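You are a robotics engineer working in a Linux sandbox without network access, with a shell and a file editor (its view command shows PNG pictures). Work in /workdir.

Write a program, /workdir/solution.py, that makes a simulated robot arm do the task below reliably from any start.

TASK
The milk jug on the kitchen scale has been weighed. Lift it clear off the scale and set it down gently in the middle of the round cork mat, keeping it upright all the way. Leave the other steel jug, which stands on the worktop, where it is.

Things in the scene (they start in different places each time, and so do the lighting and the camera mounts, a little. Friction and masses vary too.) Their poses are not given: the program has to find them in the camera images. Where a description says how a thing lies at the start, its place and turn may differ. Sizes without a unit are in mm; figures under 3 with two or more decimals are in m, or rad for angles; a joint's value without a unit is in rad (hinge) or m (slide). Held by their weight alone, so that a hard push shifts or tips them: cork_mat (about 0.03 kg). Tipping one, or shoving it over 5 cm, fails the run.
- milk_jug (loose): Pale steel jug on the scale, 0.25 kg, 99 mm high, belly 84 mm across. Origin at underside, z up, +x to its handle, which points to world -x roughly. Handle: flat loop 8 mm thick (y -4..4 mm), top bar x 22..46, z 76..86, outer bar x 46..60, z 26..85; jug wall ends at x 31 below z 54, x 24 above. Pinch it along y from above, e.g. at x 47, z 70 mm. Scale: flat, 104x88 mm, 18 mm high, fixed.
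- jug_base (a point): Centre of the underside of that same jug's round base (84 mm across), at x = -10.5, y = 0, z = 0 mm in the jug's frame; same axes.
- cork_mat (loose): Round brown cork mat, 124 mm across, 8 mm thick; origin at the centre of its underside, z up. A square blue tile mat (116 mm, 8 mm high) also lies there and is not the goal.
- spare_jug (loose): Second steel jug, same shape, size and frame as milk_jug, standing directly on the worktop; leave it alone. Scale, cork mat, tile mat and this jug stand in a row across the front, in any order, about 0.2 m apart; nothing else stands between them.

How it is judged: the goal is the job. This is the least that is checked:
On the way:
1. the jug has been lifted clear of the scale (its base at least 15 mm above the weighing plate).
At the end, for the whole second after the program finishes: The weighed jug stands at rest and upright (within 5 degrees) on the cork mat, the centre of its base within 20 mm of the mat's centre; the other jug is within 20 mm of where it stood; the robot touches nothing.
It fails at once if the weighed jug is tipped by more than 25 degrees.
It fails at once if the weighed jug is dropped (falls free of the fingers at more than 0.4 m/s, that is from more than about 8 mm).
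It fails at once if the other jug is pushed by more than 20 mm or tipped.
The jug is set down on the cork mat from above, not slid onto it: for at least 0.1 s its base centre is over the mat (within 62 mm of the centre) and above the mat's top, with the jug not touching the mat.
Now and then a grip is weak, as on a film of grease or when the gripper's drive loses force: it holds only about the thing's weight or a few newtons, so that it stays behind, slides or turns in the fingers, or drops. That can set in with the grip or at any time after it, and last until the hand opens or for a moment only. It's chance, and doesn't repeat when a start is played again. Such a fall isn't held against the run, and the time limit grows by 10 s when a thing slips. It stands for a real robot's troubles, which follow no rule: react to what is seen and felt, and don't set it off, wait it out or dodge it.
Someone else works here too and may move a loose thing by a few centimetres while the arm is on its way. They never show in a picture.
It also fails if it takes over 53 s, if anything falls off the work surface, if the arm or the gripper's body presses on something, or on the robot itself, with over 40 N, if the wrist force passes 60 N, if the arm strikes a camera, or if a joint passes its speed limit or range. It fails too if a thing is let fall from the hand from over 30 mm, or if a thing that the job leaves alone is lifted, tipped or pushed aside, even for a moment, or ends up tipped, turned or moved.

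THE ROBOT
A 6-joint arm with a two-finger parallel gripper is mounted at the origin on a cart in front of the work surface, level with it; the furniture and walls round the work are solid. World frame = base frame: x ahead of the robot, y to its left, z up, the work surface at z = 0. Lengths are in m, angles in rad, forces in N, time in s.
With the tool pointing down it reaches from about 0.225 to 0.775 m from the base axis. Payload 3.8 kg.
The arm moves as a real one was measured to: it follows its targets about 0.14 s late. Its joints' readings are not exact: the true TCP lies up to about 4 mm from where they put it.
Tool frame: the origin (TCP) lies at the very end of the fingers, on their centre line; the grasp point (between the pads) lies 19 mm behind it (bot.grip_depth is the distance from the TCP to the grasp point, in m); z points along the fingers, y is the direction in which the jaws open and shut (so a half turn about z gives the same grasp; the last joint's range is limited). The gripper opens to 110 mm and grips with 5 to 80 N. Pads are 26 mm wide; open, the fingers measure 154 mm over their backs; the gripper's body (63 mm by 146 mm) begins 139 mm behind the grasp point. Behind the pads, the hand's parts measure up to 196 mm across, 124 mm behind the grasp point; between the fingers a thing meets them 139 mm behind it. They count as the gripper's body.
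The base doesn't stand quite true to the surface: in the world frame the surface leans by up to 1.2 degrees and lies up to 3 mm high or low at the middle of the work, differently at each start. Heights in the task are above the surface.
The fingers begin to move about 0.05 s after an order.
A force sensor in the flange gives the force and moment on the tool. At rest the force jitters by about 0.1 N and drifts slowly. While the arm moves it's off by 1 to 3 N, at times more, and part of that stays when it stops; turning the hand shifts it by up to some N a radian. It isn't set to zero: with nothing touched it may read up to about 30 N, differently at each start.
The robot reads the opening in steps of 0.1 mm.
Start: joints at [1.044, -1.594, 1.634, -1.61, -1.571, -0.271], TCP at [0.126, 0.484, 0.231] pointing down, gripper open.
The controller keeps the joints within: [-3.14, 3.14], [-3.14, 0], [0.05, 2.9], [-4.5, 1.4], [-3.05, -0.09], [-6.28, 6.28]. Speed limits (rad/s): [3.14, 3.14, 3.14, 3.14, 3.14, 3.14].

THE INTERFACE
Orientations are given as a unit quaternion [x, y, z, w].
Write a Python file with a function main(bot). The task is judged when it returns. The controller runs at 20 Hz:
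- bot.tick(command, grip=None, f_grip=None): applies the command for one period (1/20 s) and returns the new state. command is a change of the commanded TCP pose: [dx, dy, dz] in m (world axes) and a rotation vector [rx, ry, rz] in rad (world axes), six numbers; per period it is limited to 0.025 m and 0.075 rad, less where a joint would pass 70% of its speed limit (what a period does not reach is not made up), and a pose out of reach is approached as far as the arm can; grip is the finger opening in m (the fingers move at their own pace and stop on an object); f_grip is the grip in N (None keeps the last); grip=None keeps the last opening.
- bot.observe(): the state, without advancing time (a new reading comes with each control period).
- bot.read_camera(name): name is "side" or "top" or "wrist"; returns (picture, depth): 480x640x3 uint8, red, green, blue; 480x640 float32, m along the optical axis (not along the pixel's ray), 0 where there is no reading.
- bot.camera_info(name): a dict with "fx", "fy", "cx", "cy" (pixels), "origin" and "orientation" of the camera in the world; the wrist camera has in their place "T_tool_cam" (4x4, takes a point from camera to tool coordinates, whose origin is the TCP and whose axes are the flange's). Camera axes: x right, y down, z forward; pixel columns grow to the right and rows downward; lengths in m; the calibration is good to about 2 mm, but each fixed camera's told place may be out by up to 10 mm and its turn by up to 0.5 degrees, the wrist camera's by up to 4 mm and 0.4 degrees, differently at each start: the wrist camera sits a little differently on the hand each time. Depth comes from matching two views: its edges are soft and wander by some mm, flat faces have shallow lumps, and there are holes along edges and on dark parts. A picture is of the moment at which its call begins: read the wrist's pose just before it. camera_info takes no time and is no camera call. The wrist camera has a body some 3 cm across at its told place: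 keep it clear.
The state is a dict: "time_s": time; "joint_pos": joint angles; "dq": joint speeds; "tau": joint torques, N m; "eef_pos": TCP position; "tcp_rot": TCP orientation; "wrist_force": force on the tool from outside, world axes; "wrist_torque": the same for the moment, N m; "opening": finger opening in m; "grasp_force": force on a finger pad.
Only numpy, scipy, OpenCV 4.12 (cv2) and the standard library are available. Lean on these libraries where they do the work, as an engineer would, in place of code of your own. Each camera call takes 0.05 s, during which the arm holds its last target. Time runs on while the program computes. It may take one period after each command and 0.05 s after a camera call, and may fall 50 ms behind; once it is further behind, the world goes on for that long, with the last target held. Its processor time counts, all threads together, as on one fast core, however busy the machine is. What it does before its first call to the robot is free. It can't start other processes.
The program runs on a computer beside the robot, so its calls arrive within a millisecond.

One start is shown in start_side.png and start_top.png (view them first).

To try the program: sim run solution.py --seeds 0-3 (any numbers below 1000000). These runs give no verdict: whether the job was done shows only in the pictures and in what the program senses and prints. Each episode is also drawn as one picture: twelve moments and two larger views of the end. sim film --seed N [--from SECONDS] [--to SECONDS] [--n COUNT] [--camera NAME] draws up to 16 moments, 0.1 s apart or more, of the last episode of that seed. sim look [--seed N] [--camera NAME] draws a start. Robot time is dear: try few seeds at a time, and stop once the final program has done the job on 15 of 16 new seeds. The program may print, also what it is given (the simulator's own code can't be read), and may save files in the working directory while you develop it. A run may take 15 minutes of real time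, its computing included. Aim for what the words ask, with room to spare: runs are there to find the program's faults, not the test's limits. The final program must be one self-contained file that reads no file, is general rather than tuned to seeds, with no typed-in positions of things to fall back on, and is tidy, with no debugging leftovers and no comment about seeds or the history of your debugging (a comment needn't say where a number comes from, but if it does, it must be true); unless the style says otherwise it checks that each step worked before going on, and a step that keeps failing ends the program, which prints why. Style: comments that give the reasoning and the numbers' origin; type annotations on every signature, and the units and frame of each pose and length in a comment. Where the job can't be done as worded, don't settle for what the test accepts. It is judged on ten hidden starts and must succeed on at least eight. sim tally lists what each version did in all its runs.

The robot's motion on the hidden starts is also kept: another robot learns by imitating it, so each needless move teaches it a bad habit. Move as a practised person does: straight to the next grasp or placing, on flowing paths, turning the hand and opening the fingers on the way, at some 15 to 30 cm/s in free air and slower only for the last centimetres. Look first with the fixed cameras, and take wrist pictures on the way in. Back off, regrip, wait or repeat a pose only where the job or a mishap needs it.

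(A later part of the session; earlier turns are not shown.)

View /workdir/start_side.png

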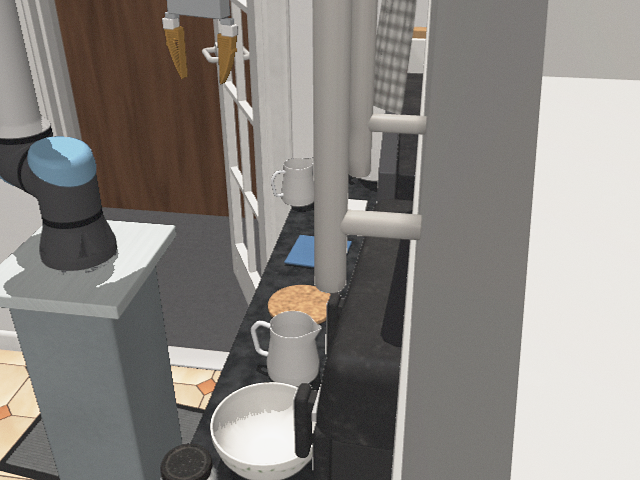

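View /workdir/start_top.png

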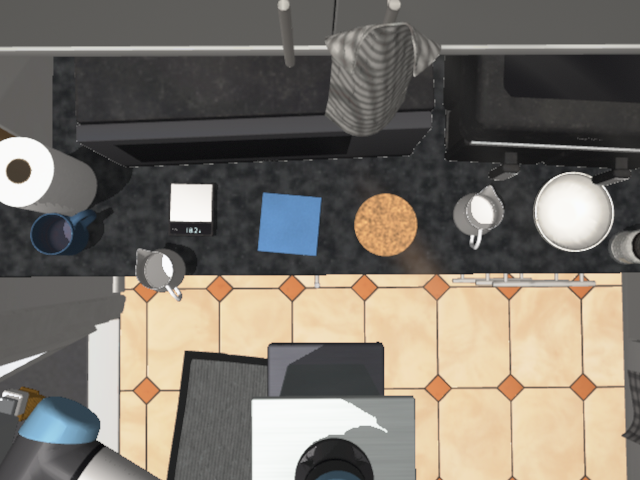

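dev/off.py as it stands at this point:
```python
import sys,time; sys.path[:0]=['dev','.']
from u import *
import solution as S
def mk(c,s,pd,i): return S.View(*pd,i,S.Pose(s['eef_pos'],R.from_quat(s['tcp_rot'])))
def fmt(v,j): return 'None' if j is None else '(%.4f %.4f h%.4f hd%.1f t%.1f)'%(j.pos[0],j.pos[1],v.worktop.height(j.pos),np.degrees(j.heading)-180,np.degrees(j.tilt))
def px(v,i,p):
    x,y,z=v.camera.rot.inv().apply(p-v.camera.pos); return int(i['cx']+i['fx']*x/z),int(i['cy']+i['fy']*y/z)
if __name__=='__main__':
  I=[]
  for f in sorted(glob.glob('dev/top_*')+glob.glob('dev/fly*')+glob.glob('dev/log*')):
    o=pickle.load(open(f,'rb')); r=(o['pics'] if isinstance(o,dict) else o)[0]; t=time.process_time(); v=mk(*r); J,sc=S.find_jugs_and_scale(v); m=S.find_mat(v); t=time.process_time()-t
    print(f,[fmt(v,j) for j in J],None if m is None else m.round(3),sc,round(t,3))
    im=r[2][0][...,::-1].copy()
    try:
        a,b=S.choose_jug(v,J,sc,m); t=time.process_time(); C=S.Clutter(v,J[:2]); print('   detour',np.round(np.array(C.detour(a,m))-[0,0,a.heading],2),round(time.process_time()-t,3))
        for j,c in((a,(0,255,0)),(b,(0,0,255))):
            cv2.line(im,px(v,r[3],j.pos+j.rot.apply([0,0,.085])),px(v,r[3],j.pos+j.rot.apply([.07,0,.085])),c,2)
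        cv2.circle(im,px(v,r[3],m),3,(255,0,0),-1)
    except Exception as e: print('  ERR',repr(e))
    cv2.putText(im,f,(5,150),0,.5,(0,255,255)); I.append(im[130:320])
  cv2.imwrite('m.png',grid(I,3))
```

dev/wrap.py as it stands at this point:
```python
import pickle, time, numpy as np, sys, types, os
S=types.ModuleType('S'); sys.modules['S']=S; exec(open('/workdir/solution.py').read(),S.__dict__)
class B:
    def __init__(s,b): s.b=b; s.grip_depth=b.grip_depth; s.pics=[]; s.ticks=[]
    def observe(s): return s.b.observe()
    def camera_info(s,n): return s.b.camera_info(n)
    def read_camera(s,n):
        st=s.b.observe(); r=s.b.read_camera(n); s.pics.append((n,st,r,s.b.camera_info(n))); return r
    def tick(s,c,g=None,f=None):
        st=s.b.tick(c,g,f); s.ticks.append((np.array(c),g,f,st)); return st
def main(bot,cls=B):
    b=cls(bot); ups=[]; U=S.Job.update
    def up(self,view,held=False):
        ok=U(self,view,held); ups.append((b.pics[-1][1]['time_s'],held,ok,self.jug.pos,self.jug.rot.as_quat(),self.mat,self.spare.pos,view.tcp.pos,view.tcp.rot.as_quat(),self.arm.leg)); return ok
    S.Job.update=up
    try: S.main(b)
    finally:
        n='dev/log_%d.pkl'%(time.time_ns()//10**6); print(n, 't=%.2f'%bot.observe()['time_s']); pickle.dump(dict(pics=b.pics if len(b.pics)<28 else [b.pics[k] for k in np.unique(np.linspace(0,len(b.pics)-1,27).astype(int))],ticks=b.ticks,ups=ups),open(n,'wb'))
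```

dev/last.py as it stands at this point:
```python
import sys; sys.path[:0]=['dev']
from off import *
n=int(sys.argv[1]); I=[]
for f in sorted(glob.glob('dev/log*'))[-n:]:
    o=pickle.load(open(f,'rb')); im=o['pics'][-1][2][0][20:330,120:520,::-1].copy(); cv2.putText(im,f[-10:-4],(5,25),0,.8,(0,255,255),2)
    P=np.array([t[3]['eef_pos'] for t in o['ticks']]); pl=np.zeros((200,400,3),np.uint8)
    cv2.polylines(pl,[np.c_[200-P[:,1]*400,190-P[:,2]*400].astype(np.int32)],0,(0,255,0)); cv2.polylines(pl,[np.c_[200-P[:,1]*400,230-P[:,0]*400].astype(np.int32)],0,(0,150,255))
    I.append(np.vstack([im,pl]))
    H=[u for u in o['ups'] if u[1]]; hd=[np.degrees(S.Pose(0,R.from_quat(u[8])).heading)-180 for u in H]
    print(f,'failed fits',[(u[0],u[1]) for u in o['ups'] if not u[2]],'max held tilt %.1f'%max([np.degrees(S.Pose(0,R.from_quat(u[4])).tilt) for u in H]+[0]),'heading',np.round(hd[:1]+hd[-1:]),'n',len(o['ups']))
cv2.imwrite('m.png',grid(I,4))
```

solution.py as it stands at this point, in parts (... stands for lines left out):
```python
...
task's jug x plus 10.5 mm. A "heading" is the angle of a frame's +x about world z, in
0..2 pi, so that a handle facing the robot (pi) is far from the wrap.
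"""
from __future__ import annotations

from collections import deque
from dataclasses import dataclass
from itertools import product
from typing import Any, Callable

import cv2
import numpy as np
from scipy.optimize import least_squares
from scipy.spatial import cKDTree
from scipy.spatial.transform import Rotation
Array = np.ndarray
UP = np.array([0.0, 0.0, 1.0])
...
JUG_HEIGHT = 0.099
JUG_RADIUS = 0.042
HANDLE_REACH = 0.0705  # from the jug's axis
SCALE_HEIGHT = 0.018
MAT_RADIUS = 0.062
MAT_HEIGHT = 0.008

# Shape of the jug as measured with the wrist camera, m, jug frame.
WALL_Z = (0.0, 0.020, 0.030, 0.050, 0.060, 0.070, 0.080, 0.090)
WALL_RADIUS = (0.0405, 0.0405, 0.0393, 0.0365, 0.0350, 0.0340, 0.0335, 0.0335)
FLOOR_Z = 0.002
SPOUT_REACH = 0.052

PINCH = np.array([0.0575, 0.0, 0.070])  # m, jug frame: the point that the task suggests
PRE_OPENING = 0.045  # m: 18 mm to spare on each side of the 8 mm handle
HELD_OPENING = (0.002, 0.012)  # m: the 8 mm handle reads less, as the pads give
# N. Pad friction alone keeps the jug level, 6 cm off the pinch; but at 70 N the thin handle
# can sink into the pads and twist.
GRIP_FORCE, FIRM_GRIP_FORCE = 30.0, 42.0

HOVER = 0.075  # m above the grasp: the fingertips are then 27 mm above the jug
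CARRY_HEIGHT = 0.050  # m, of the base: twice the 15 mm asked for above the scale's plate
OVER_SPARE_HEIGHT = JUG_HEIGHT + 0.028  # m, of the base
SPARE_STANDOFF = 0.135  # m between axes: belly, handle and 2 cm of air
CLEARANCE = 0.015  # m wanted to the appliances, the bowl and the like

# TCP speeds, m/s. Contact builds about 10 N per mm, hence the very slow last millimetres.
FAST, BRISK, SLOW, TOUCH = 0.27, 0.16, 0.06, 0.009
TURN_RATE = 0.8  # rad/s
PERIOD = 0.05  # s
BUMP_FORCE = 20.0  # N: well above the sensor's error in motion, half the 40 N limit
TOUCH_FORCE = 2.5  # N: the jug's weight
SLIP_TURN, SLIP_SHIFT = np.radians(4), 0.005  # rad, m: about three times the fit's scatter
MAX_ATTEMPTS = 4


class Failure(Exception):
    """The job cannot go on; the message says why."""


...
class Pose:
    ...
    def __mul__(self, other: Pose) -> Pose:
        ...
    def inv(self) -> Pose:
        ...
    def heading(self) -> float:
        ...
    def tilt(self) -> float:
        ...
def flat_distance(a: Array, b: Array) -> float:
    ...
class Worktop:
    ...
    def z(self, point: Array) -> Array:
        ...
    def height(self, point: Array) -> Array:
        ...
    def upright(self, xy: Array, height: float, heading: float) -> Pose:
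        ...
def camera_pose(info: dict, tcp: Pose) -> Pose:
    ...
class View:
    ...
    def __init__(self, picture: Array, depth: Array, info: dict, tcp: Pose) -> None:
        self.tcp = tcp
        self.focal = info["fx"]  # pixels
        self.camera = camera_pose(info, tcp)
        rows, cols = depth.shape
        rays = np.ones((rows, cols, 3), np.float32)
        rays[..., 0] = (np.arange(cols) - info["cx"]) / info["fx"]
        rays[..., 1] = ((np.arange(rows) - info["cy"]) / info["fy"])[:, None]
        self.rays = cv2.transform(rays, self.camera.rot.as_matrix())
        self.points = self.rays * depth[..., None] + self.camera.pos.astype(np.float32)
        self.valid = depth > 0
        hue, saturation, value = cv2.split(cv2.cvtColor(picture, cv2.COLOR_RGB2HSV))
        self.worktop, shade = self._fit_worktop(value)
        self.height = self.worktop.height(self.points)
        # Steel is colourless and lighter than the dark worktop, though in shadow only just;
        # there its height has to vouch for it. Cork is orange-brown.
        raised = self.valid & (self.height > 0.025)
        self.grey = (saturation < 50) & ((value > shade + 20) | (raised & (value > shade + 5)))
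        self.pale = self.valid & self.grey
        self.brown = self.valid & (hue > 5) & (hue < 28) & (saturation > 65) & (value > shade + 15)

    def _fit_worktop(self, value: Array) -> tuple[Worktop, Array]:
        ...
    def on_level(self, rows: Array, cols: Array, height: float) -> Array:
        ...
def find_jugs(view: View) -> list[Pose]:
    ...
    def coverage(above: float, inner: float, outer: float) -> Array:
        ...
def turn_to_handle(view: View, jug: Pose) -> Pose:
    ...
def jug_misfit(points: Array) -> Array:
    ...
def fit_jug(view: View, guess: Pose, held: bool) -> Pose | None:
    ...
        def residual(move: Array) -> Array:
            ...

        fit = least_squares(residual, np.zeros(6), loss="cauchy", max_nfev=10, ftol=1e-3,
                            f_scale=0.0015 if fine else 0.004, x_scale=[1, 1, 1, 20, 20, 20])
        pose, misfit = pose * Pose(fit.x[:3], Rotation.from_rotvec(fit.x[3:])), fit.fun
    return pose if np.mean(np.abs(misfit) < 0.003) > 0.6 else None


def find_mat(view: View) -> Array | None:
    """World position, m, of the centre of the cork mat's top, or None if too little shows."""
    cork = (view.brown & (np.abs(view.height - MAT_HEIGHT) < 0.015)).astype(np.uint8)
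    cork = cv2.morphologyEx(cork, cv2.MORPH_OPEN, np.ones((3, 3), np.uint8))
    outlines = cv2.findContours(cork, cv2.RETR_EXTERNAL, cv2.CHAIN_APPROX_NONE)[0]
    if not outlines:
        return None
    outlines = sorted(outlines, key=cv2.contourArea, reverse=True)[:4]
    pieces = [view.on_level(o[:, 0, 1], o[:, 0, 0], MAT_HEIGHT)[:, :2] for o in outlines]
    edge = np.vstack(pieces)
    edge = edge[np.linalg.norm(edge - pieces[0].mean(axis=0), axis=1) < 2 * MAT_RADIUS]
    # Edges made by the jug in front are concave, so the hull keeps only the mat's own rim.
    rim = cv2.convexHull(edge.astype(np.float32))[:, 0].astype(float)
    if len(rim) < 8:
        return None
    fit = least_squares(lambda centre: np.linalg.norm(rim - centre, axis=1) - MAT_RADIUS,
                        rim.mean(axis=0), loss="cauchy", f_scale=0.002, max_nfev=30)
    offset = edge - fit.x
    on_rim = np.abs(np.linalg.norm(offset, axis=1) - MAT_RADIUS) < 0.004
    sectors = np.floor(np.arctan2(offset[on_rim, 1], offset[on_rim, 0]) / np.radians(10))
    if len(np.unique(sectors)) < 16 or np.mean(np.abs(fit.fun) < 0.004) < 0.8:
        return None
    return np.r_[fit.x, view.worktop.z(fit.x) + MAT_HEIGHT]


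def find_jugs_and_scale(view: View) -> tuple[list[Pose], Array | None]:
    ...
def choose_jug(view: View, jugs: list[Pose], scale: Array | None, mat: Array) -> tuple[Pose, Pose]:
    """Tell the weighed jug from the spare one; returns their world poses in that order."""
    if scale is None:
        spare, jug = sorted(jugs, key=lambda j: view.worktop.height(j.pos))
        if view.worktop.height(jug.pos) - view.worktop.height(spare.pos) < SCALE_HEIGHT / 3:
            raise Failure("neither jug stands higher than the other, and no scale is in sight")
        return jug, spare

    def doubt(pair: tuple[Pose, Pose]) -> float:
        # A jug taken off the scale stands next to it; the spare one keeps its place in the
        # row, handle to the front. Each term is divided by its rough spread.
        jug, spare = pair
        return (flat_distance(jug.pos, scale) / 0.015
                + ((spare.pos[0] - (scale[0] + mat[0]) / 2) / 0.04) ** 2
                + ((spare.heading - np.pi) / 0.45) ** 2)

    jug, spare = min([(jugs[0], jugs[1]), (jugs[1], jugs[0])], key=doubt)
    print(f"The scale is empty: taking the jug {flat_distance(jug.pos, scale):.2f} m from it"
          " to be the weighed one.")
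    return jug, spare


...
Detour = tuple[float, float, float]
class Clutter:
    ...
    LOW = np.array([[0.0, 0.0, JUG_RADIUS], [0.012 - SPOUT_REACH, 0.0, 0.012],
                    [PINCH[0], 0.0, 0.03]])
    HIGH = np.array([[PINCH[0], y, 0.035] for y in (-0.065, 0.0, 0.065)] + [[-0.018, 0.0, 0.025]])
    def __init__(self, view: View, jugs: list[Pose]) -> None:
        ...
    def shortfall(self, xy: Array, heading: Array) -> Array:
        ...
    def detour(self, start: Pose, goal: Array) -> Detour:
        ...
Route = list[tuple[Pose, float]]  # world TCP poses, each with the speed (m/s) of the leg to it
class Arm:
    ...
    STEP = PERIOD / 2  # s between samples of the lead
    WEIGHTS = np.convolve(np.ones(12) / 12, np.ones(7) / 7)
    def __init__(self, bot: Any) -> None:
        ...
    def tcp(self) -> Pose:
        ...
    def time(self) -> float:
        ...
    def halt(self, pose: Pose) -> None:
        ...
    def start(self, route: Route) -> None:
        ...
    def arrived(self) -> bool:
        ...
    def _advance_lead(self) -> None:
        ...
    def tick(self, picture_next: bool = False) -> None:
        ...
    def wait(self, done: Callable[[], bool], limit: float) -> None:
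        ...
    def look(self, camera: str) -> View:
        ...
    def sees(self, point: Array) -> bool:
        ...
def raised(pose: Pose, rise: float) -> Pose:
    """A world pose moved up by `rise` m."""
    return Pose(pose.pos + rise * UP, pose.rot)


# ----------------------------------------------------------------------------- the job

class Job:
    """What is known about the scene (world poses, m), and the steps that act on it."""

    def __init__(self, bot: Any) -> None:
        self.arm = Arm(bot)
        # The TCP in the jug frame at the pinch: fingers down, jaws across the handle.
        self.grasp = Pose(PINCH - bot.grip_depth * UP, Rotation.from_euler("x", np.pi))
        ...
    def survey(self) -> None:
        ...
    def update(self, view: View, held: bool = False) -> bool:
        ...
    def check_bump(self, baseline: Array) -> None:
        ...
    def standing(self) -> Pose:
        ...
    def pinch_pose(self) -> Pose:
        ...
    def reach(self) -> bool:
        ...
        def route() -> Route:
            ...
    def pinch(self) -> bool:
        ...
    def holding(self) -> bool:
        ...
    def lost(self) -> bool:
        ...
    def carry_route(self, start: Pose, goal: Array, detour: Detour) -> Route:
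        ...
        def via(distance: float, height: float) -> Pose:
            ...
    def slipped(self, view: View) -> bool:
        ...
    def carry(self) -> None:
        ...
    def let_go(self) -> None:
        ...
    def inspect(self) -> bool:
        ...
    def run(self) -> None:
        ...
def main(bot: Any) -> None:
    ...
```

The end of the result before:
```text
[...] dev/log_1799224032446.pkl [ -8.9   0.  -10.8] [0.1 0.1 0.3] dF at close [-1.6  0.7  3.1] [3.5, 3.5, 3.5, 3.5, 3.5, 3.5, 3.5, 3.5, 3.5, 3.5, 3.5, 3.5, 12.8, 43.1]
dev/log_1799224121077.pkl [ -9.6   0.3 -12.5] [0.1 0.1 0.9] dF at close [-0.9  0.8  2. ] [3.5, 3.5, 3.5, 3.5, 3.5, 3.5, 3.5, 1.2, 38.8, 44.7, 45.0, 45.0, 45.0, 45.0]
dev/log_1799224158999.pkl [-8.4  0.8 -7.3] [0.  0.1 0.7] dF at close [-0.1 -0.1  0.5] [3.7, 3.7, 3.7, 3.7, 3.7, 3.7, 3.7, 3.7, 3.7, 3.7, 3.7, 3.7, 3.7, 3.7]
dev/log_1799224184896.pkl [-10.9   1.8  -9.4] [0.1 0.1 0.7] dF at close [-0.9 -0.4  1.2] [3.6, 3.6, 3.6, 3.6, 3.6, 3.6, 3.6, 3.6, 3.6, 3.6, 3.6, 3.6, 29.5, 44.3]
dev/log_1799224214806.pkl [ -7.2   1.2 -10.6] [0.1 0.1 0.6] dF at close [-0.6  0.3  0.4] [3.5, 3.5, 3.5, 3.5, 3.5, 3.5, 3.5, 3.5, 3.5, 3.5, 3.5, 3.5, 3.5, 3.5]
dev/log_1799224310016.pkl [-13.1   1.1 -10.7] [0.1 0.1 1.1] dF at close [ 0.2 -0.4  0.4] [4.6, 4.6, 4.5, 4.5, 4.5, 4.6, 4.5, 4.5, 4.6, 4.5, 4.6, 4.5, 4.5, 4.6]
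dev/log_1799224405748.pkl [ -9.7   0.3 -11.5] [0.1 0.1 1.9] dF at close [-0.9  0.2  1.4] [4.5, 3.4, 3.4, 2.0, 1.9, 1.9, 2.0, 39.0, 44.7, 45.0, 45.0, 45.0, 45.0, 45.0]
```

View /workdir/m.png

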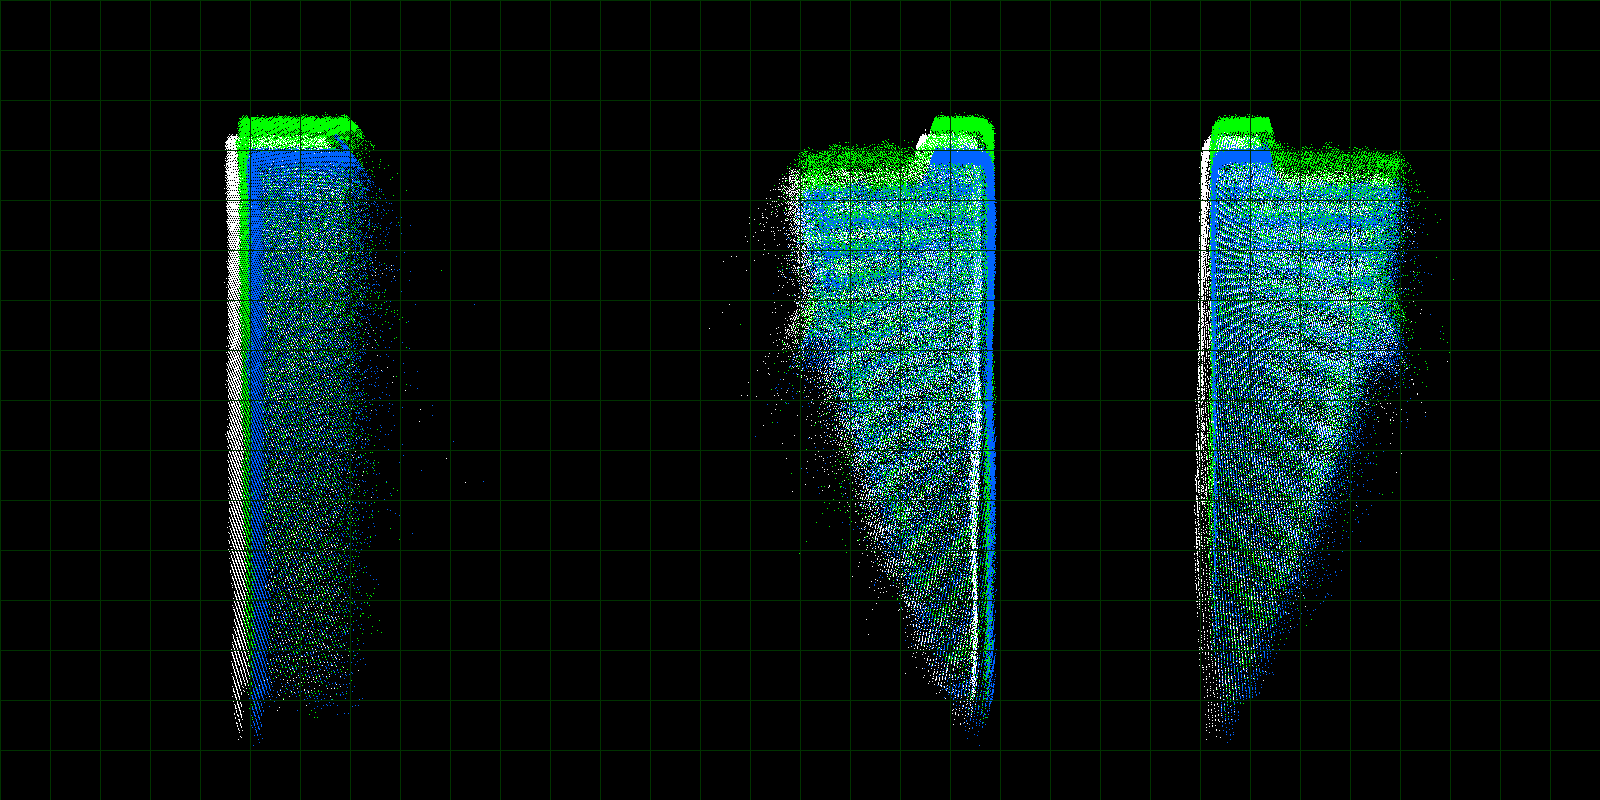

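```bash
cd /workdir; cat > dev/exp.py <<'E'
import numpy as np, sys, types
S=types.ModuleType('S'); sys.modules['S']=S; exec(open('/workdir/solution.py').read(),S.__dict__)
TR=eval(open('/workdir/dev/trials.txt').read())
def main(bot):
    J=S.Job(bot); arm=J.arm
    for k,(x,z,F) in enumerate(TR):
        J.grasp=S.Pose(np.array([x/1e3,0,z/1e3-bot.grip_depth]),J.grasp.rot); S.GRIP_FORCE=F
        if k: S.HOVER=0.004
        if k:
            arm.start([(J.pinch_pose(),.06)]); arm.wait(lambda:arm.arrived,2)
        else: J.reach()
        f0=arm.state['wrist_force']; ok=J.pinch(); df=arm.state['wrist_force']-f0
        p=arm.command; h0=J.hold; op=[]; gf=[]; tl=[]
        side=S.Pose(p.pos+[0,.04,.025],p.rot)
        arm.start([(S.raised(p,.025),.1),(side,.27),(S.raised(p,.025),.27),(S.raised(p,.012),.1)]); n=0
        while not arm.arrived:
            n+=1; arm.tick(n%4==0); op.append(arm.state['opening']*1e3); gf.append(arm.state['grasp_force'])
            if n%4==0:
                v=arm.look('wrist')
                if J.update(v,True): h=J.jug.inv()*v.tcp; tl.append(np.degrees((h0*h.inv()).tilt))
        print((x,z,F),ok,'dF',df.round(1),'open %.1f..%.1f'%(min(op),max(op)),'gf %.0f'%min(gf),'tilt',np.round(tl,1))
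        arm.start([(S.raised(p,.0008*tl[-1]),.04)]); arm.wait(lambda:arm.arrived,2); arm.tick()
        arm.opening=.03; arm.wait(lambda:False,.25); J.update(arm.look('wrist'))
E
echo "[(57.5,70,30),(61,70,30),(61,64,30),(61,58,30),(57.5,64,30),(64,64,30),(64,58,30),(61,64,60),(61,58,60),(61,70,60),(61,64,15),(61,52,30)]" > dev/trials.txt; sim run dev/exp.py --seeds 23
```

```text
seed 23: ran (37.95 s, 0.2 s of it while the program computed)
  peaks (forces smoothed over 0.04 s; joint_speed as a share of its limit): {'wrist_N': 4.37, 'joint_speed': 0.29}
  printed:
    (57.5, 70, 30) True dF [-0.7  0.5  2.3] open 4.5..4.5 gf 30 tilt [0.8 1.7 1.8 2.1]
    (61, 70, 30) True dF [ 0.  -0.3 -0.5] open 4.4..4.4 gf 30 tilt [0.7 2.  2.3 2.7]
    (61, 64, 30) True dF [-1.2  0.5  2.3] open 4.5..4.5 gf 30 tilt [0.6 1.3 1.3 1.4]
    (61, 58, 30) True dF [-0.6 -0.1  1.5] open 3.1..4.5 gf 30 tilt [0.7 6.7 6.7 6.8]
    (57.5, 64, 30) True dF [ 0.1 -0.9 -0.9] open 3.1..3.3 gf 30 tilt [0.8 1.9 1.5 9.4]
    (64, 64, 30) True dF [0.3 0.1 1.1] open 2.9..2.9 gf 30 tilt [0.6 2.2 2.2 2.2]
    (64, 58, 30) True dF [-0.9 -0.   2.5] open 3.0..3.0 gf 30 tilt [0.6 1.8 1.7 1.9]
    (61, 64, 60) False dF [ 0.6 -1.  -1.1] open 1.2..1.3 gf 55 tilt [0.8 1.4 1.7 1.7]
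    (61, 58, 60) False dF [-0.4  0.1  2.3] open 1.2..1.3 gf 55 tilt [0.5 1.3 1.3 1.4]
    (61, 70, 60) False dF [ 0.3 -0.6 -1.5] open 1.1..1.1 gf 49 tilt [0.9 2.2 2.5 2.6]
    (61, 64, 15) True dF [-0.8  0.3  1.7] open 4.4..4.4 gf 15 tilt [0.6 3.  3.5 3.8]
    (61, 52, 30) True dF [-0.4 -0.1  1.3] open 3.1..3.1 gf 30 tilt [0.8 1.4 1.2 1.3]
seed 23 drawn, picture: /workdir/pics/film_26_23.png
1 run
```

```bash
cd /workdir; sed -i 's/HELD_OPENING = (0.002, 0.012)/HELD_OPENING = (0.0005, 0.012)/' solution.py; sed -i 's/\[0,.04,.025\]/[0,-.07,.025]/' dev/exp.py; echo "[(61,52,50),(61,60,50),(61,68,50)]*4" > dev/trials.txt; sim run dev/exp.py --seeds 17
```

```text
seed 17: ran (39.31 s, 0.21 s of it while the program computed)
  peaks (forces smoothed over 0.04 s; joint_speed as a share of its limit): {'wrist_N': 19.49, 'joint_speed': 0.18}
  printed:
    (61, 52, 50) True dF [ 0.4  0.3 -0.1] open 4.2..4.2 gf 50 tilt [0.4 0.4 0.5 0.4 0.5]
    (61, 60, 50) True dF [ 0.1  0.2 -0.8] open 4.1..4.2 gf 50 tilt [0.5 0.3 0.5 0.5 0.5]
    (61, 68, 50) True dF [-0.1  0.2 -0.9] open 4.1..4.1 gf 50 tilt [0.5 0.3 0.7 0.6 0.8]
    (61, 52, 50) True dF [ 0.9 -0.2  0.3] open 4.2..4.2 gf 50 tilt [0.4 0.4 0.2 0.6 0.4]
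    (61, 60, 50) True dF [ 0.7  0.6 -0.6] open 4.1..4.2 gf 50 tilt [0.6 0.3 0.5 0.5 0.5]
    (61, 68, 50) True dF [-0.2  0.1 -0.5] open 0.8..5.7 gf 6 tilt [0.3 0.1 8.7 4.2 2.9]
    (61, 52, 50) True dF [-0.8 -0.2  2.3] open 1.6..1.6 gf 50 tilt [2.  2.6 2.9 2.8 3. ]
    (61, 60, 50) True dF [-0.5 -0.1 -0.4] open 1.8..1.8 gf 50 tilt [0.8 0.6 0.7 1.  0.9]
    (61, 68, 50) True dF [ 0.5 -0.6 -0.8] open 1.8..1.8 gf 50 tilt [1.  1.2 1.2 1.5 1.2]
    (61, 52, 50) True dF [-0.9 -0.6  2.2] open 1.8..1.8 gf 50 tilt [0.7 0.7 1.  0.8 0.5]
    (61, 60, 50) True dF [ 0.3 -0.5 -1.2] open 1.8..1.8 gf 50 tilt [0.8 1.  1.  1.  0.9]
    (61, 68, 50) True dF [ 0.3 -0.1 -0.6] open 1.8..1.8 gf 50 tilt [1.  1.2 1.3 1.5 1.3]
seed 17 drawn, picture: /workdir/pics/film_27_17.png
1 run
```

```bash
cd /workdir; cat > dev/empty.py <<'E'
def main(bot):
    for F in (35,70):
        for k in range(12): s=bot.tick([0]*6,0.0,F)
        print(F,s['opening'],s['grasp_force'])
E
sim run dev/empty.py --seeds 1 | sed -n 3,5p
python3 - <<'E'
s=open('solution.py').read()
def rep(a,b):
    global s
    assert s.count(a)==1,(a,s.count(a)); s=s.replace(a,b)
rep('''PINCH = np.array([0.0575, 0.0, 0.070])  # m, jug frame: the point that the task suggests
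''','''# Pinch point, m, jug frame. The 26 mm pads clear the belly by 4 mm, and they sit 8 mm deeper
# than the task suggests, which held the jug more nearly level in trials.
PINCH = np.array([0.0585, 0.0, 0.062])
HANDLE_TOP = 0.086  # m, jug frame
FINGER_FACE_X = -0.010  # m, tool frame: mean reading of the fingers' side nearest the camera
''')
a=s.index("HELD_OPENING = ("); b=s.index("HOVER =")
s=s[:a]+'''HELD_OPENING = (0.0005, 0.012)  # m: the 8 mm handle reads 1 to 6 mm, as the pads give
GRIP_FORCE = 40.0  # N: the jug hangs 6 cm off the pinch, kept level by pad friction alone
FIRM_GRIP_FORCE = 70.0  # N, after a slip

'''+s[b:]
rep("HOVER = 0.075  # m above the grasp: the fingertips are then 27 mm above the jug","HOVER = 0.08  # m above the pinch: the fingertips are then 24 mm above the jug")
rep("OVER_SPARE_HEIGHT = JUG_HEIGHT + 0.028  # m, of the base","OVER_SPARE_HEIGHT = JUG_HEIGHT + 0.035  # m, of the base: a slip can lower its edge by 2 cm")
rep("CARRY_HEIGHT = 0.050  # m, of the base: twice the 15 mm asked for above the scale's plate","CARRY_HEIGHT = SCALE_HEIGHT + 0.032  # m, of the base: twice the 15 mm that is asked for")
rep("MAX_ATTEMPTS = 4","MAX_ATTEMPTS = 6  # each takes under 9 s")
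rep('''def find_mat(''','''def finger_offset(view: View, opening: float) -> Array:
    """Where the open fingers show in a wrist picture, less where they are; m, tool frame.

    That is the error of the camera's told place, up to 4 mm, which matters on a small handle.
    """
    x, y, z = view.tcp.rot.inv().apply(view.points[view.brown] - view.tcp.pos).T
    tips = (z > -0.06) & (z < -0.015) & (np.abs(x) < 0.02) & (np.abs(y) < opening / 2 + 0.03)
    face = tips & (np.abs(y) > opening / 2 + 0.0045)
    if min((face & (y > 0)).sum(), (face & (y < 0)).sum()) < 100:
        return np.zeros(3)
    middle = (np.percentile(y[tips & (y > 0)], 5) + np.percentile(y[tips & (y < 0)], 95)) / 2
    return np.clip([np.median(x[face]) - FINGER_FACE_X, middle, 0.0], -0.005, 0.005)


def find_mat(''')
rep("Cork is orange-brown.","Cork is orange-brown, and so are the fingers.")
a=s.index("    if scale is None:\n        spare, jug"); b=s.index("    jug, spare = min([")
s=s[:a]+'''    lower, higher = sorted(jugs, key=lambda j: view.worktop.height(j.pos))
    if view.worktop.height(higher.pos) - view.worktop.height(lower.pos) > SCALE_HEIGHT / 2:
        return higher, lower
    if scale is None:
        raise Failure("neither jug stands higher than the other, and no scale is in sight")

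    def doubt(pair: tuple[Pose, Pose]) -> float:
        # A jug already taken off the scale stands next to it; the spare one stands in the
        # row, not in front of it, with its handle to the robot. The divisors are rough spreads.
        jug, spare = pair
        in_front = max((scale[0] + mat[0]) / 2 - spare.pos[0], 0.0)
        return (flat_distance(jug.pos, scale) / 0.015 + (in_front / 0.02) ** 2
                + ((spare.heading - np.pi) / 0.45) ** 2)

'''+s[b:]
a=s.index("class Job:"); b=s.index("def main(")
s=s[:a]+'''class Job:
    """What is known about the scene (world poses, m), and the steps that act on it."""

    def __init__(self, bot: Any) -> None:
        self.arm = Arm(bot)
        # The TCP in the jug frame at the pinch: fingers down, jaws across the handle.
        self.grasp = Pose(PINCH - bot.grip_depth * UP, Rotation.from_euler("x", np.pi))
        self.hold = self.grasp  # the same, as measured while the jug is held
        self.calibrated = False
        for _ in range(3):
            view = self.arm.look("top")
            (jugs, scale), mat = find_jugs_and_scale(view), find_mat(view)
            if len(jugs) == 2 and mat is not None:
                break
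        else:
            raise Failure(f"the top camera shows {len(jugs)} of 2 jugs"
                          f" and {'no' if mat is None else 'the'} cork mat")
        self.worktop, self.mat = view.worktop, mat
        self.jug, self.spare = choose_jug(view, jugs, scale, mat)
        self.clutter = Clutter(view, jugs)
        self.first_place = self.jug.pos

    def update(self, view: View, held: bool = False) -> bool:
        """Refine the scene from a wrist picture; True if the weighed jug was measured."""
        mat = find_mat(view)
        if mat is not None:
            self.mat = mat
        expected = view.tcp * self.hold.inv() if held else self.jug
        # The fit starts from a ring near the expected place; a slanting view may show none.
        guesses = [expected]
        for ring in find_jugs(view) if not held or self.arm.sees(self.spare.pos) else []:
            to_jug, to_spare = (flat_distance(ring.pos, j.pos) for j in (expected, self.spare))
            if to_spare < min(to_jug, 0.08):
                self.spare = ring
            elif to_jug < 0.12 and not held:
                guesses.insert(-1, ring)
        if held:  # a slipping jug swings spout down about the pinch
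            swing = Rotation.from_euler("y", -np.radians(15))
            guesses.append(expected * Pose(PINCH - swing.apply(PINCH), swing))
        for guess in guesses:
            jug = fit_jug(view, guess, held)
            if jug is not None:
                self.jug = jug
                self.worktop = self.worktop if held else view.worktop
                return True
        return False

    def standing(self) -> Pose:
        """World pose of the free jug: square to the worktop, unless it clearly leans."""
        if self.jug.tilt > np.radians(4):
            return self.jug
        return self.worktop.upright(self.jug.pos, self.worktop.height(self.jug.pos), self.jug.heading)

    def pinch_pose(self) -> Pose:
        """World TCP pose for pinching the handle of the standing jug."""
        return self.standing() * self.grasp

    def check_bump(self, baseline: Array) -> None:
        """Ease off and stop if the wrist force (N, world) has jumped from `baseline`."""
        push = self.arm.state["wrist_force"] - baseline
        size = np.linalg.norm(push)
        if size > BUMP_FORCE:
            tcp = self.arm.tcp
            self.arm.halt(Pose(tcp.pos + 0.005 * push / size, tcp.rot))
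            self.arm.wait(lambda: self.arm.arrived, 1.0)
            raise Failure(f"the hand ran into something with {size:.0f} N")

    def reach(self) -> bool:
        """Bring the open fingers round the handle, steering by wrist pictures on the way."""
        arm = self.arm
        # For a regrip the fingers are round the handle already and need not come from above.
        there = np.linalg.norm(arm.tcp.pos - self.pinch_pose().pos) < 0.025

        def route() -> Route:
            pinch = self.pinch_pose()
            way_in = [] if there else [(raised(pinch, HOVER), FAST), (raised(pinch, 0.02), BRISK)]
            return way_in + [(pinch, SLOW)]

        arm.opening = PRE_OPENING
        arm.start(route())
        baseline, next_picture, last_seen = arm.state["wrist_force"], 0.0, -np.inf
        while not arm.arrived:
            picture = arm.time >= next_picture and arm.sees(self.jug.pos)
            arm.tick(picture)
            self.check_bump(baseline)
            if not picture:
                continue
            before, view = self.pinch_pose(), arm.look("wrist")
            next_picture = arm.time + 0.2
            if not self.calibrated:
                offset = finger_offset(view, arm.state["opening"])
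                self.grasp, self.calibrated = self.grasp * Pose(-offset, Rotation.identity()), True
            if self.update(view):
                # With the fingertips below the rim, a jump (someone has moved the jug) cannot
                # be followed sideways.
                low = arm.lead.pos[2] < before.pos[2] + HOVER / 2
                if low and flat_distance(before.pos, self.pinch_pose().pos) > 0.015:
                    return False
                last_seen, arm.route = arm.time, route()
            elif arm.leg > 0 and arm.time - last_seen > 0.7:
                return False
        return (arm.time - last_seen < 0.7
                and np.linalg.norm(arm.command.pos - self.pinch_pose().pos) < 0.005)

    def pinch(self) -> bool:
        """Close on the handle and note how the jug sits in the hand."""
        arm = self.arm
        arm.opening, arm.force = 0.0, GRIP_FORCE
        arm.wait(lambda: self.holding() and arm.state["grasp_force"] > GRIP_FORCE / 2, 0.7)
        self.hold = self.standing().inv() * arm.tcp
        view = arm.look("wrist")
        if not (self.holding() and self.update(view, held=True)):
            return False
        self.hold = self.standing().inv() * view.tcp
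        return True

    def holding(self) -> bool:
        """Whether the fingers feel the handle."""
        state = self.arm.state
        return HELD_OPENING[0] < state["opening"] < HELD_OPENING[1] and state["grasp_force"] > 1.0

    def watch_grip(self) -> Grip:
        """Measure the held jug; if it has moved in the fingers, take that as the new hold."""
        view = self.arm.look("wrist")
        # Calling the jug lost opens the fingers, so the camera has to agree with them.
        if not self.update(view, held=True):
            return Grip.FIRM if self.holding() else Grip.LOST
        hold = self.jug.inv() * view.tcp
        if hold.pos[2] > HANDLE_TOP and not self.holding():
            return Grip.LOST
        slip = self.hold * hold.inv()
        if slip.tilt < SLIP_TURN and np.linalg.norm(hold.pos - self.hold.pos) < SLIP_SHIFT:
            return Grip.FIRM
        print(f"The jug has slipped in the fingers, by {np.degrees(slip.tilt):.0f} deg"
              f" and {1000 * np.linalg.norm(hold.pos - self.hold.pos):.0f} mm.")
        self.hold = hold
        return Grip.SLIPPED

    def landing(self, spot: Pose) -> Route:
        """Set the held jug down at `spot` (world jug pose). The last leg is ended by touch."""
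        return [(raised(spot, rise) * self.hold, speed)
                for rise, speed in ((0.012, BRISK), (0.003, SLOW), (-0.006, TOUCH))]

    def carry_route(self, start: Pose, detour: Detour) -> Route:
        """Take the held jug from `start` (world pose) to the mat.

        It stays as low as is safe, and over the worktop, so that a fall would be short.
        """
        pull_start, pull_goal, end_heading = detour
        a, b = start.pos[:2] - [pull_start, 0.0], self.mat[:2] - [pull_goal, 0.0]
        length = max(flat_distance(a, b), 1e-3)

        def via(distance: float, height: float) -> Pose:
            share = float(np.clip(distance / length, 0.0, 1.0))
            heading = start.heading + share * (end_heading - start.heading)
            return self.worktop.upright(a + share * (b - a), height, heading)

        # The worktop is too narrow to go round the spare jug, so go over it if it is in the way.
        along = float((self.spare.pos[:2] - a) @ (b - a)) / length
        aside = flat_distance(self.spare.pos, a + (b - a) * along / length)
        first, last = via(0.0, CARRY_HEIGHT), via(length, CARRY_HEIGHT)
        middle = [first, last]
        if 0.0 < along < length and aside < SPARE_STANDOFF:
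            middle = [via(along + side * SPARE_STANDOFF, OVER_SPARE_HEIGHT) for side in (-1, 1)]
        jugs = [(raised(start, 0.015), SLOW), (first, BRISK),
                (middle[0], FAST), (middle[1], FAST), (last, FAST)]
        return [(jug * self.hold, speed) for jug, speed in jugs] + self.landing(Pose(self.mat, last.rot))

    def carry(self, may_put_back: bool) -> bool:
        """Lift the jug, carry it to the mat and set it down; False if it was put back instead.

        Routes are laid for the jug, so after a slip the hand tilts to bring it upright again.
        A jug that slips before it has left its place is safest put back and gripped anew;
        later the mat is the nearest level place for it.
        """
        arm = self.arm
        start, putting_back = self.standing(), False
        detour, planned_for = self.clutter.detour(start, self.mat), self.mat
        arm.start(self.carry_route(start, detour))
        baseline, last_picture, interval = arm.state["wrist_force"], arm.time, 0.3
        support: deque[float] = deque(maxlen=9)  # N: upward wrist force in the last periods
        while not arm.arrived:
            base = (arm.tcp * self.hold.inv()).pos
            landing = arm.leg >= len(arm.route) - 1
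            gap = base[2] - (start.pos if putting_back else self.mat)[2]
            picture = arm.time >= last_picture + (interval if self.holding() else PERIOD)
            picture &= not (landing and gap < 0.006)  # the touch must be felt without delay
            arm.tick(picture)
            self.check_bump(baseline)
            support.append(arm.state["wrist_force"][2])
            # Higher up than the camera's error allows, only a firm push counts as touching.
            if landing and support[-1] - np.median(support) > TOUCH_FORCE * (1 if gap < 0.004 else 3):
                break
            if not picture:
                continue
            grip = self.watch_grip()
            # A weak grip shows first as the jug comes off its support: look often then.
            last_picture, interval = arm.time, 0.1 if np.linalg.norm(base - start.pos) < 0.02 else 0.2
            if grip is Grip.LOST:
                print("The jug has slid out of the fingers.")
                break
            if grip is Grip.SLIPPED:
                arm.force = FIRM_GRIP_FORCE
                if (may_put_back and not putting_back and arm.leg < len(arm.route) - 3
                        and flat_distance(base, start.pos) < 0.02):
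                    putting_back = True
                    arm.halt(arm.tcp)
            if flat_distance(self.mat, planned_for) > 0.02:
                detour, planned_for = self.clutter.detour(start, self.mat), self.mat
            arm.route = self.landing(start) if putting_back else self.carry_route(start, detour)
        arm.halt(arm.tcp)
        self.jug = arm.tcp * self.hold.inv()
        return not putting_back

    def let_go(self) -> None:
        self.arm.opening = PRE_OPENING
        self.arm.wait(lambda: self.arm.state["opening"] > 0.025, 1.0)
        if self.arm.state["opening"] <= 0.025:
            raise Failure("the fingers do not open")

    def withdraw(self) -> None:
        """Draw the open fingers straight up until they are clear of the jug."""
        arm = self.arm
        height = min(float(self.worktop.height(self.jug.pos)), SCALE_HEIGHT)
        clear = self.worktop.upright(self.jug.pos, height + HOVER, self.jug.heading) * self.grasp
        arm.start([(raised(arm.command, max(clear.pos[2] - arm.command.pos[2], 0.0)), BRISK)])
        arm.wait(lambda: arm.arrived, 3.0)

    def on_mat(self) -> bool:
        """Look down at the released jug; True if it stands in the middle of the mat."""
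        for _ in range(5):
            if self.update(self.arm.look("wrist")):
                break
            self.arm.wait(lambda: False, 0.2)  # it may still be rocking after a fall
        else:
            raise Failure("the jug is not to be seen standing below the hand")
        if self.jug.tilt > np.radians(25):
            raise Failure("the jug has tipped over")
        off_centre = flat_distance(self.jug.pos, self.mat)
        print(f"The jug stands {1000 * off_centre:.0f} mm from the mat's centre,"
              f" tilted {np.degrees(self.jug.tilt):.1f} deg.")
        return off_centre < 0.012 and self.jug.tilt < np.radians(4)

    def run(self) -> None:
        for attempt in range(MAX_ATTEMPTS):
            if not self.reach():
                print("The handle is not where the fingers were going.")
            elif not self.pinch():
                print("The fingers did not close on the handle.")
            else:
                # The jug seen by both cameras gives the top camera's error, which is under
                # 2 cm; a larger difference means that the jug was moved.
                if attempt == 0 and flat_distance(self.jug.pos, self.first_place) < 0.02:
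                    self.clutter.offset = (self.jug.pos - self.first_place)[:2]
                if not self.carry(may_put_back=attempt < MAX_ATTEMPTS - 2):
                    self.let_go()
                    self.update(self.arm.look("wrist"))
                    continue
            self.let_go()
            self.withdraw()
            if self.on_mat():
                return
        raise Failure(f"the jug is not on the mat after {MAX_ATTEMPTS} attempts")


'''+s[b:]
rep("class Job:",'''class Grip(Enum):
    FIRM = auto()
    SLIPPED = auto()
    LOST = auto()


class Job:''')
rep("from itertools","from enum import Enum, auto\nfrom itertools")
open('solution.py','w').write(s)
E
python3 -c "
import sys; sys.path[:0]=['dev']
from off import *
for f in sorted(glob.glob('dev/log*'))[1:]:
  o=pickle.load(open(f,'rb')); print(f,(S.finger_offset(mk(*o['pics'][1]),o['pics'][1][1]['opening'])*1e3).round(1),end=' ')
  r=[r for r in o['pics'] if r[1]['grasp_force']>10][-1]; v=mk(*r); g=S.fit_jug(v,v.tcp*S.Pose(np.array([.0575,0,.051]),R.from_euler('x',np.pi)).inv(),True); out=[]
  for a,dz in ((8,0),(15,0),(22,0),(-15,0),(0,.01),(0,.02),(10,.015),(0,.03)):
    sw=R.from_euler('y',np.radians(a)); j=S.fit_jug(v,S.raised(g*S.Pose(S.PINCH-sw.apply(S.PINCH),sw),dz),True)
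    out.append(None if j is None else (round(float(np.degrees((g.inv()*j).tilt)),1),round(float(np.linalg.norm(g.pos-j.pos)*1e3))))
  print(out)
"
```

```text
  printed:
    35 0.000412 0.0
    70 0.000412 0.0
dev/log_1799223920301.pkl [-2.4 -2.6  0. ] [(0.1, 0), (0.1, 0), (0.3, 0), (0.2, 0), (0.1, 0), (0.1, 0), (0.2, 0), (0.0, 0)]
dev/log_1799224032446.pkl [ 1.1 -0.   0. ] [(0.1, 0), (0.1, 0), (0.7, 1), (0.2, 0), (0.1, 0), (0.1, 0), (0.1, 0), None]
dev/log_1799224121077.pkl [0.5 0.3 0. ] [(0.2, 0), (0.3, 0), (0.2, 0), (0.1, 0), (0.2, 0), (0.1, 0), (0.1, 0), (0.4, 1)]
dev/log_1799224158999.pkl [1.6 0.8 0. ] [(0.2, 0), (0.2, 0), (0.4, 0), (0.1, 0), (0.2, 0), (0.3, 0), (0.3, 0), (0.2, 0)]
dev/log_1799224184896.pkl [-0.8  1.7  0. ] [(0.2, 0), (0.1, 0), (0.0, 0), (0.1, 0), (0.1, 0), (0.2, 0), (0.2, 0), None]
dev/log_1799224214806.pkl [2.9 1.3 0. ] [(0.1, 0), (0.2, 0), (1.1, 2), (0.1, 0), (0.1, 0), (0.3, 0), (0.1, 0), None]
dev/log_1799224310016.pkl [-3.1  1.   0. ] [(0.1, 0), (0.1, 0), (0.2, 0), (0.1, 0), (0.1, 0), (0.2, 0), (0.1, 0), None]
dev/log_1799224405748.pkl [0.3 0.3 0. ] [(0.1, 0), (0.1, 0), (1.6, 2), (0.1, 0), (0.2, 0), (0.1, 0), (0.1, 0), None]
```

```bash
cd /workdir; python3 - <<'E'
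s=open('solution.py').read()
def rep(a,b):
    global s
    assert s.count(a)==1,(a,s.count(a)); s=s.replace(a,b)
rep('''        if held:  # a slipping jug swings spout down about the pinch
            swing = Rotation.from_euler("y", -np.radians(15))
            guesses.append(expected * Pose(PINCH - swing.apply(PINCH), swing))
''','')
rep("HANDLE_TOP = 0.086  # m, jug frame\n","")
rep("HELD_OPENING = (0.0005, 0.012)  # m: the 8 mm handle reads 1 to 6 mm, as the pads give\n","")
rep('''        """Whether the fingers feel the handle."""
        state = self.arm.state
        return HELD_OPENING[0] < state["opening"] < HELD_OPENING[1] and state["grasp_force"] > 1.0
''','''        """Whether the pads feel something as thin as the handle. Shut on nothing, they read 0 N;
        the opening alone cannot tell, as the pads give until the handle reads only 1 mm."""
        return self.arm.state["opening"] < 0.012 and self.arm.state["grasp_force"] > 1.0
''')
rep('''        if hold.pos[2] > HANDLE_TOP and not self.holding():
            return Grip.LOST
        slip = self.hold * hold.inv()
        if slip.tilt < SLIP_TURN and np.linalg.norm(hold.pos - self.hold.pos) < SLIP_SHIFT:
            return Grip.FIRM
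        print(f"The jug has slipped in the fingers, by {np.degrees(slip.tilt):.0f} deg"
              f" and {1000 * np.linalg.norm(hold.pos - self.hold.pos):.0f} mm.")
''','''        turn, shift = (self.hold * hold.inv()).tilt, np.linalg.norm(hold.pos - self.hold.pos)
        if shift > 2 * SLIP_SHIFT and not self.holding():
            return Grip.LOST
        if turn < SLIP_TURN and shift < SLIP_SHIFT:
            return Grip.FIRM
        print(f"The jug has slipped by {np.degrees(turn):.0f} deg and {1000 * shift:.0f} mm.")
''')
open('solution.py','w').write(s)
E
mkdir -p dev/old; mv dev/log_* dev/old; sim run dev/wrap.py --seeds 200-207 | grep -v -e '^1 run' -e printed -e drawn; python3 dev/last.py 8
```

View /workdir/m.png

```text
seed 200: ran (8.1 s)
  peaks (forces smoothed over 0.04 s; joint_speed as a share of its limit): {'wrist_N': 4.1, 'joint_speed': 0.27}
    The jug stands 4 mm from the mat's centre, tilted 1.1 deg.
    Done.
    dev/log_1799224995051.pkl t=6.80
seed 201: ran (9.17 s, 0.12 s of it while the program computed)
  peaks (forces smoothed over 0.04 s; joint_speed as a share of its limit): {'wrist_N': 5.54, 'joint_speed': 0.22}
    The jug stands 2 mm from the mat's centre, tilted 1.0 deg.
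    Done.
    dev/log_1799224998476.pkl t=7.80
seed 202: ran (7.85 s, 0.2 s of it while the program computed)
  peaks (forces smoothed over 0.04 s; joint_speed as a share of its limit): {'wrist_N': 5.62, 'joint_speed': 0.26}
    The jug stands 1 mm from the mat's centre, tilted 0.2 deg.
    Done.
    dev/log_1799224990689.pkl t=6.46
seed 203: ran (10.4 s, 0.15 s of it while the program computed)
  peaks (forces smoothed over 0.04 s; joint_speed as a share of its limit): {'wrist_N': 4.84, 'joint_speed': 0.26}; upsets: ['cork_mat was moved 23 mm at 6.6 s']
    The jug stands 1 mm from the mat's centre, tilted 0.8 deg.
    Done.
    dev/log_1799225006603.pkl t=9.05
seed 204: ran (7.37 s, 0.07 s of it while the program computed)
  peaks (forces smoothed over 0.04 s; joint_speed as a share of its limit): {'wrist_N': 4.55, 'joint_speed': 0.25}
    The scale is empty: taking the jug 0.16 m from it to be the weighed one.
    The jug stands 0 mm from the mat's centre, tilted 1.1 deg.
    Done.
    dev/log_1799225013878.pkl t=6.00
seed 205: ran (10.32 s, 0.12 s of it while the program computed)
  peaks (forces smoothed over 0.04 s; joint_speed as a share of its limit): {'wrist_N': 5.37, 'joint_speed': 0.3}; upsets: ['cork_mat was moved 21 mm at 6.7 s']
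    The jug stands 1 mm from the mat's centre, tilted 0.9 deg.
    Done.
    dev/log_1799225033909.pkl t=8.95
seed 206: ran (7.45 s, 0.05 s of it while the program computed)
  peaks (forces smoothed over 0.04 s; joint_speed as a share of its limit): {'wrist_N': 4.29, 'joint_speed': 0.24}; upsets: ['cork_mat was moved 22 mm at 3.8 s']
    The jug stands 2 mm from the mat's centre, tilted 0.9 deg.
    Done.
    dev/log_1799225027300.pkl t=6.15
seed 207: ran (11.22 s, 0.17 s of it while the program computed)
  peaks (forces smoothed over 0.04 s; joint_speed as a share of its limit): {'wrist_N': 4.04, 'joint_speed': 0.23}; upsets: ['cork_mat was moved 16 mm at 7.3 s']
    The jug has slipped by 6 deg and 4 mm.
    The jug stands 1 mm from the mat's centre, tilted 0.5 deg.
    Done.
    dev/log_1799225080441.pkl t=9.86
8 run
dev/log_1799224990689.pkl failed fits [] max held tilt 0.5 heading [23. 23.] n 16
dev/log_1799224995051.pkl failed fits [] max held tilt 1.1 heading [1. 1.] n 15
dev/log_1799224998476.pkl failed fits [] max held tilt 1.2 heading [-35. -35.] n 20
dev/log_1799225006603.pkl failed fits [] max held tilt 0.9 heading [-38. -38.] n 22
dev/log_1799225013878.pkl failed fits [] max held tilt 0.8 heading [20. 20.] n 15
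dev/log_1799225027300.pkl failed fits [] max held tilt 1.1 heading [38. 38.] n 17
dev/log_1799225033909.pkl failed fits [] max held tilt 1.4 heading [-36. -36.] n 22
dev/log_1799225080441.pkl failed fits [] max held tilt 10.1 heading [-33. -32.] n 28
```

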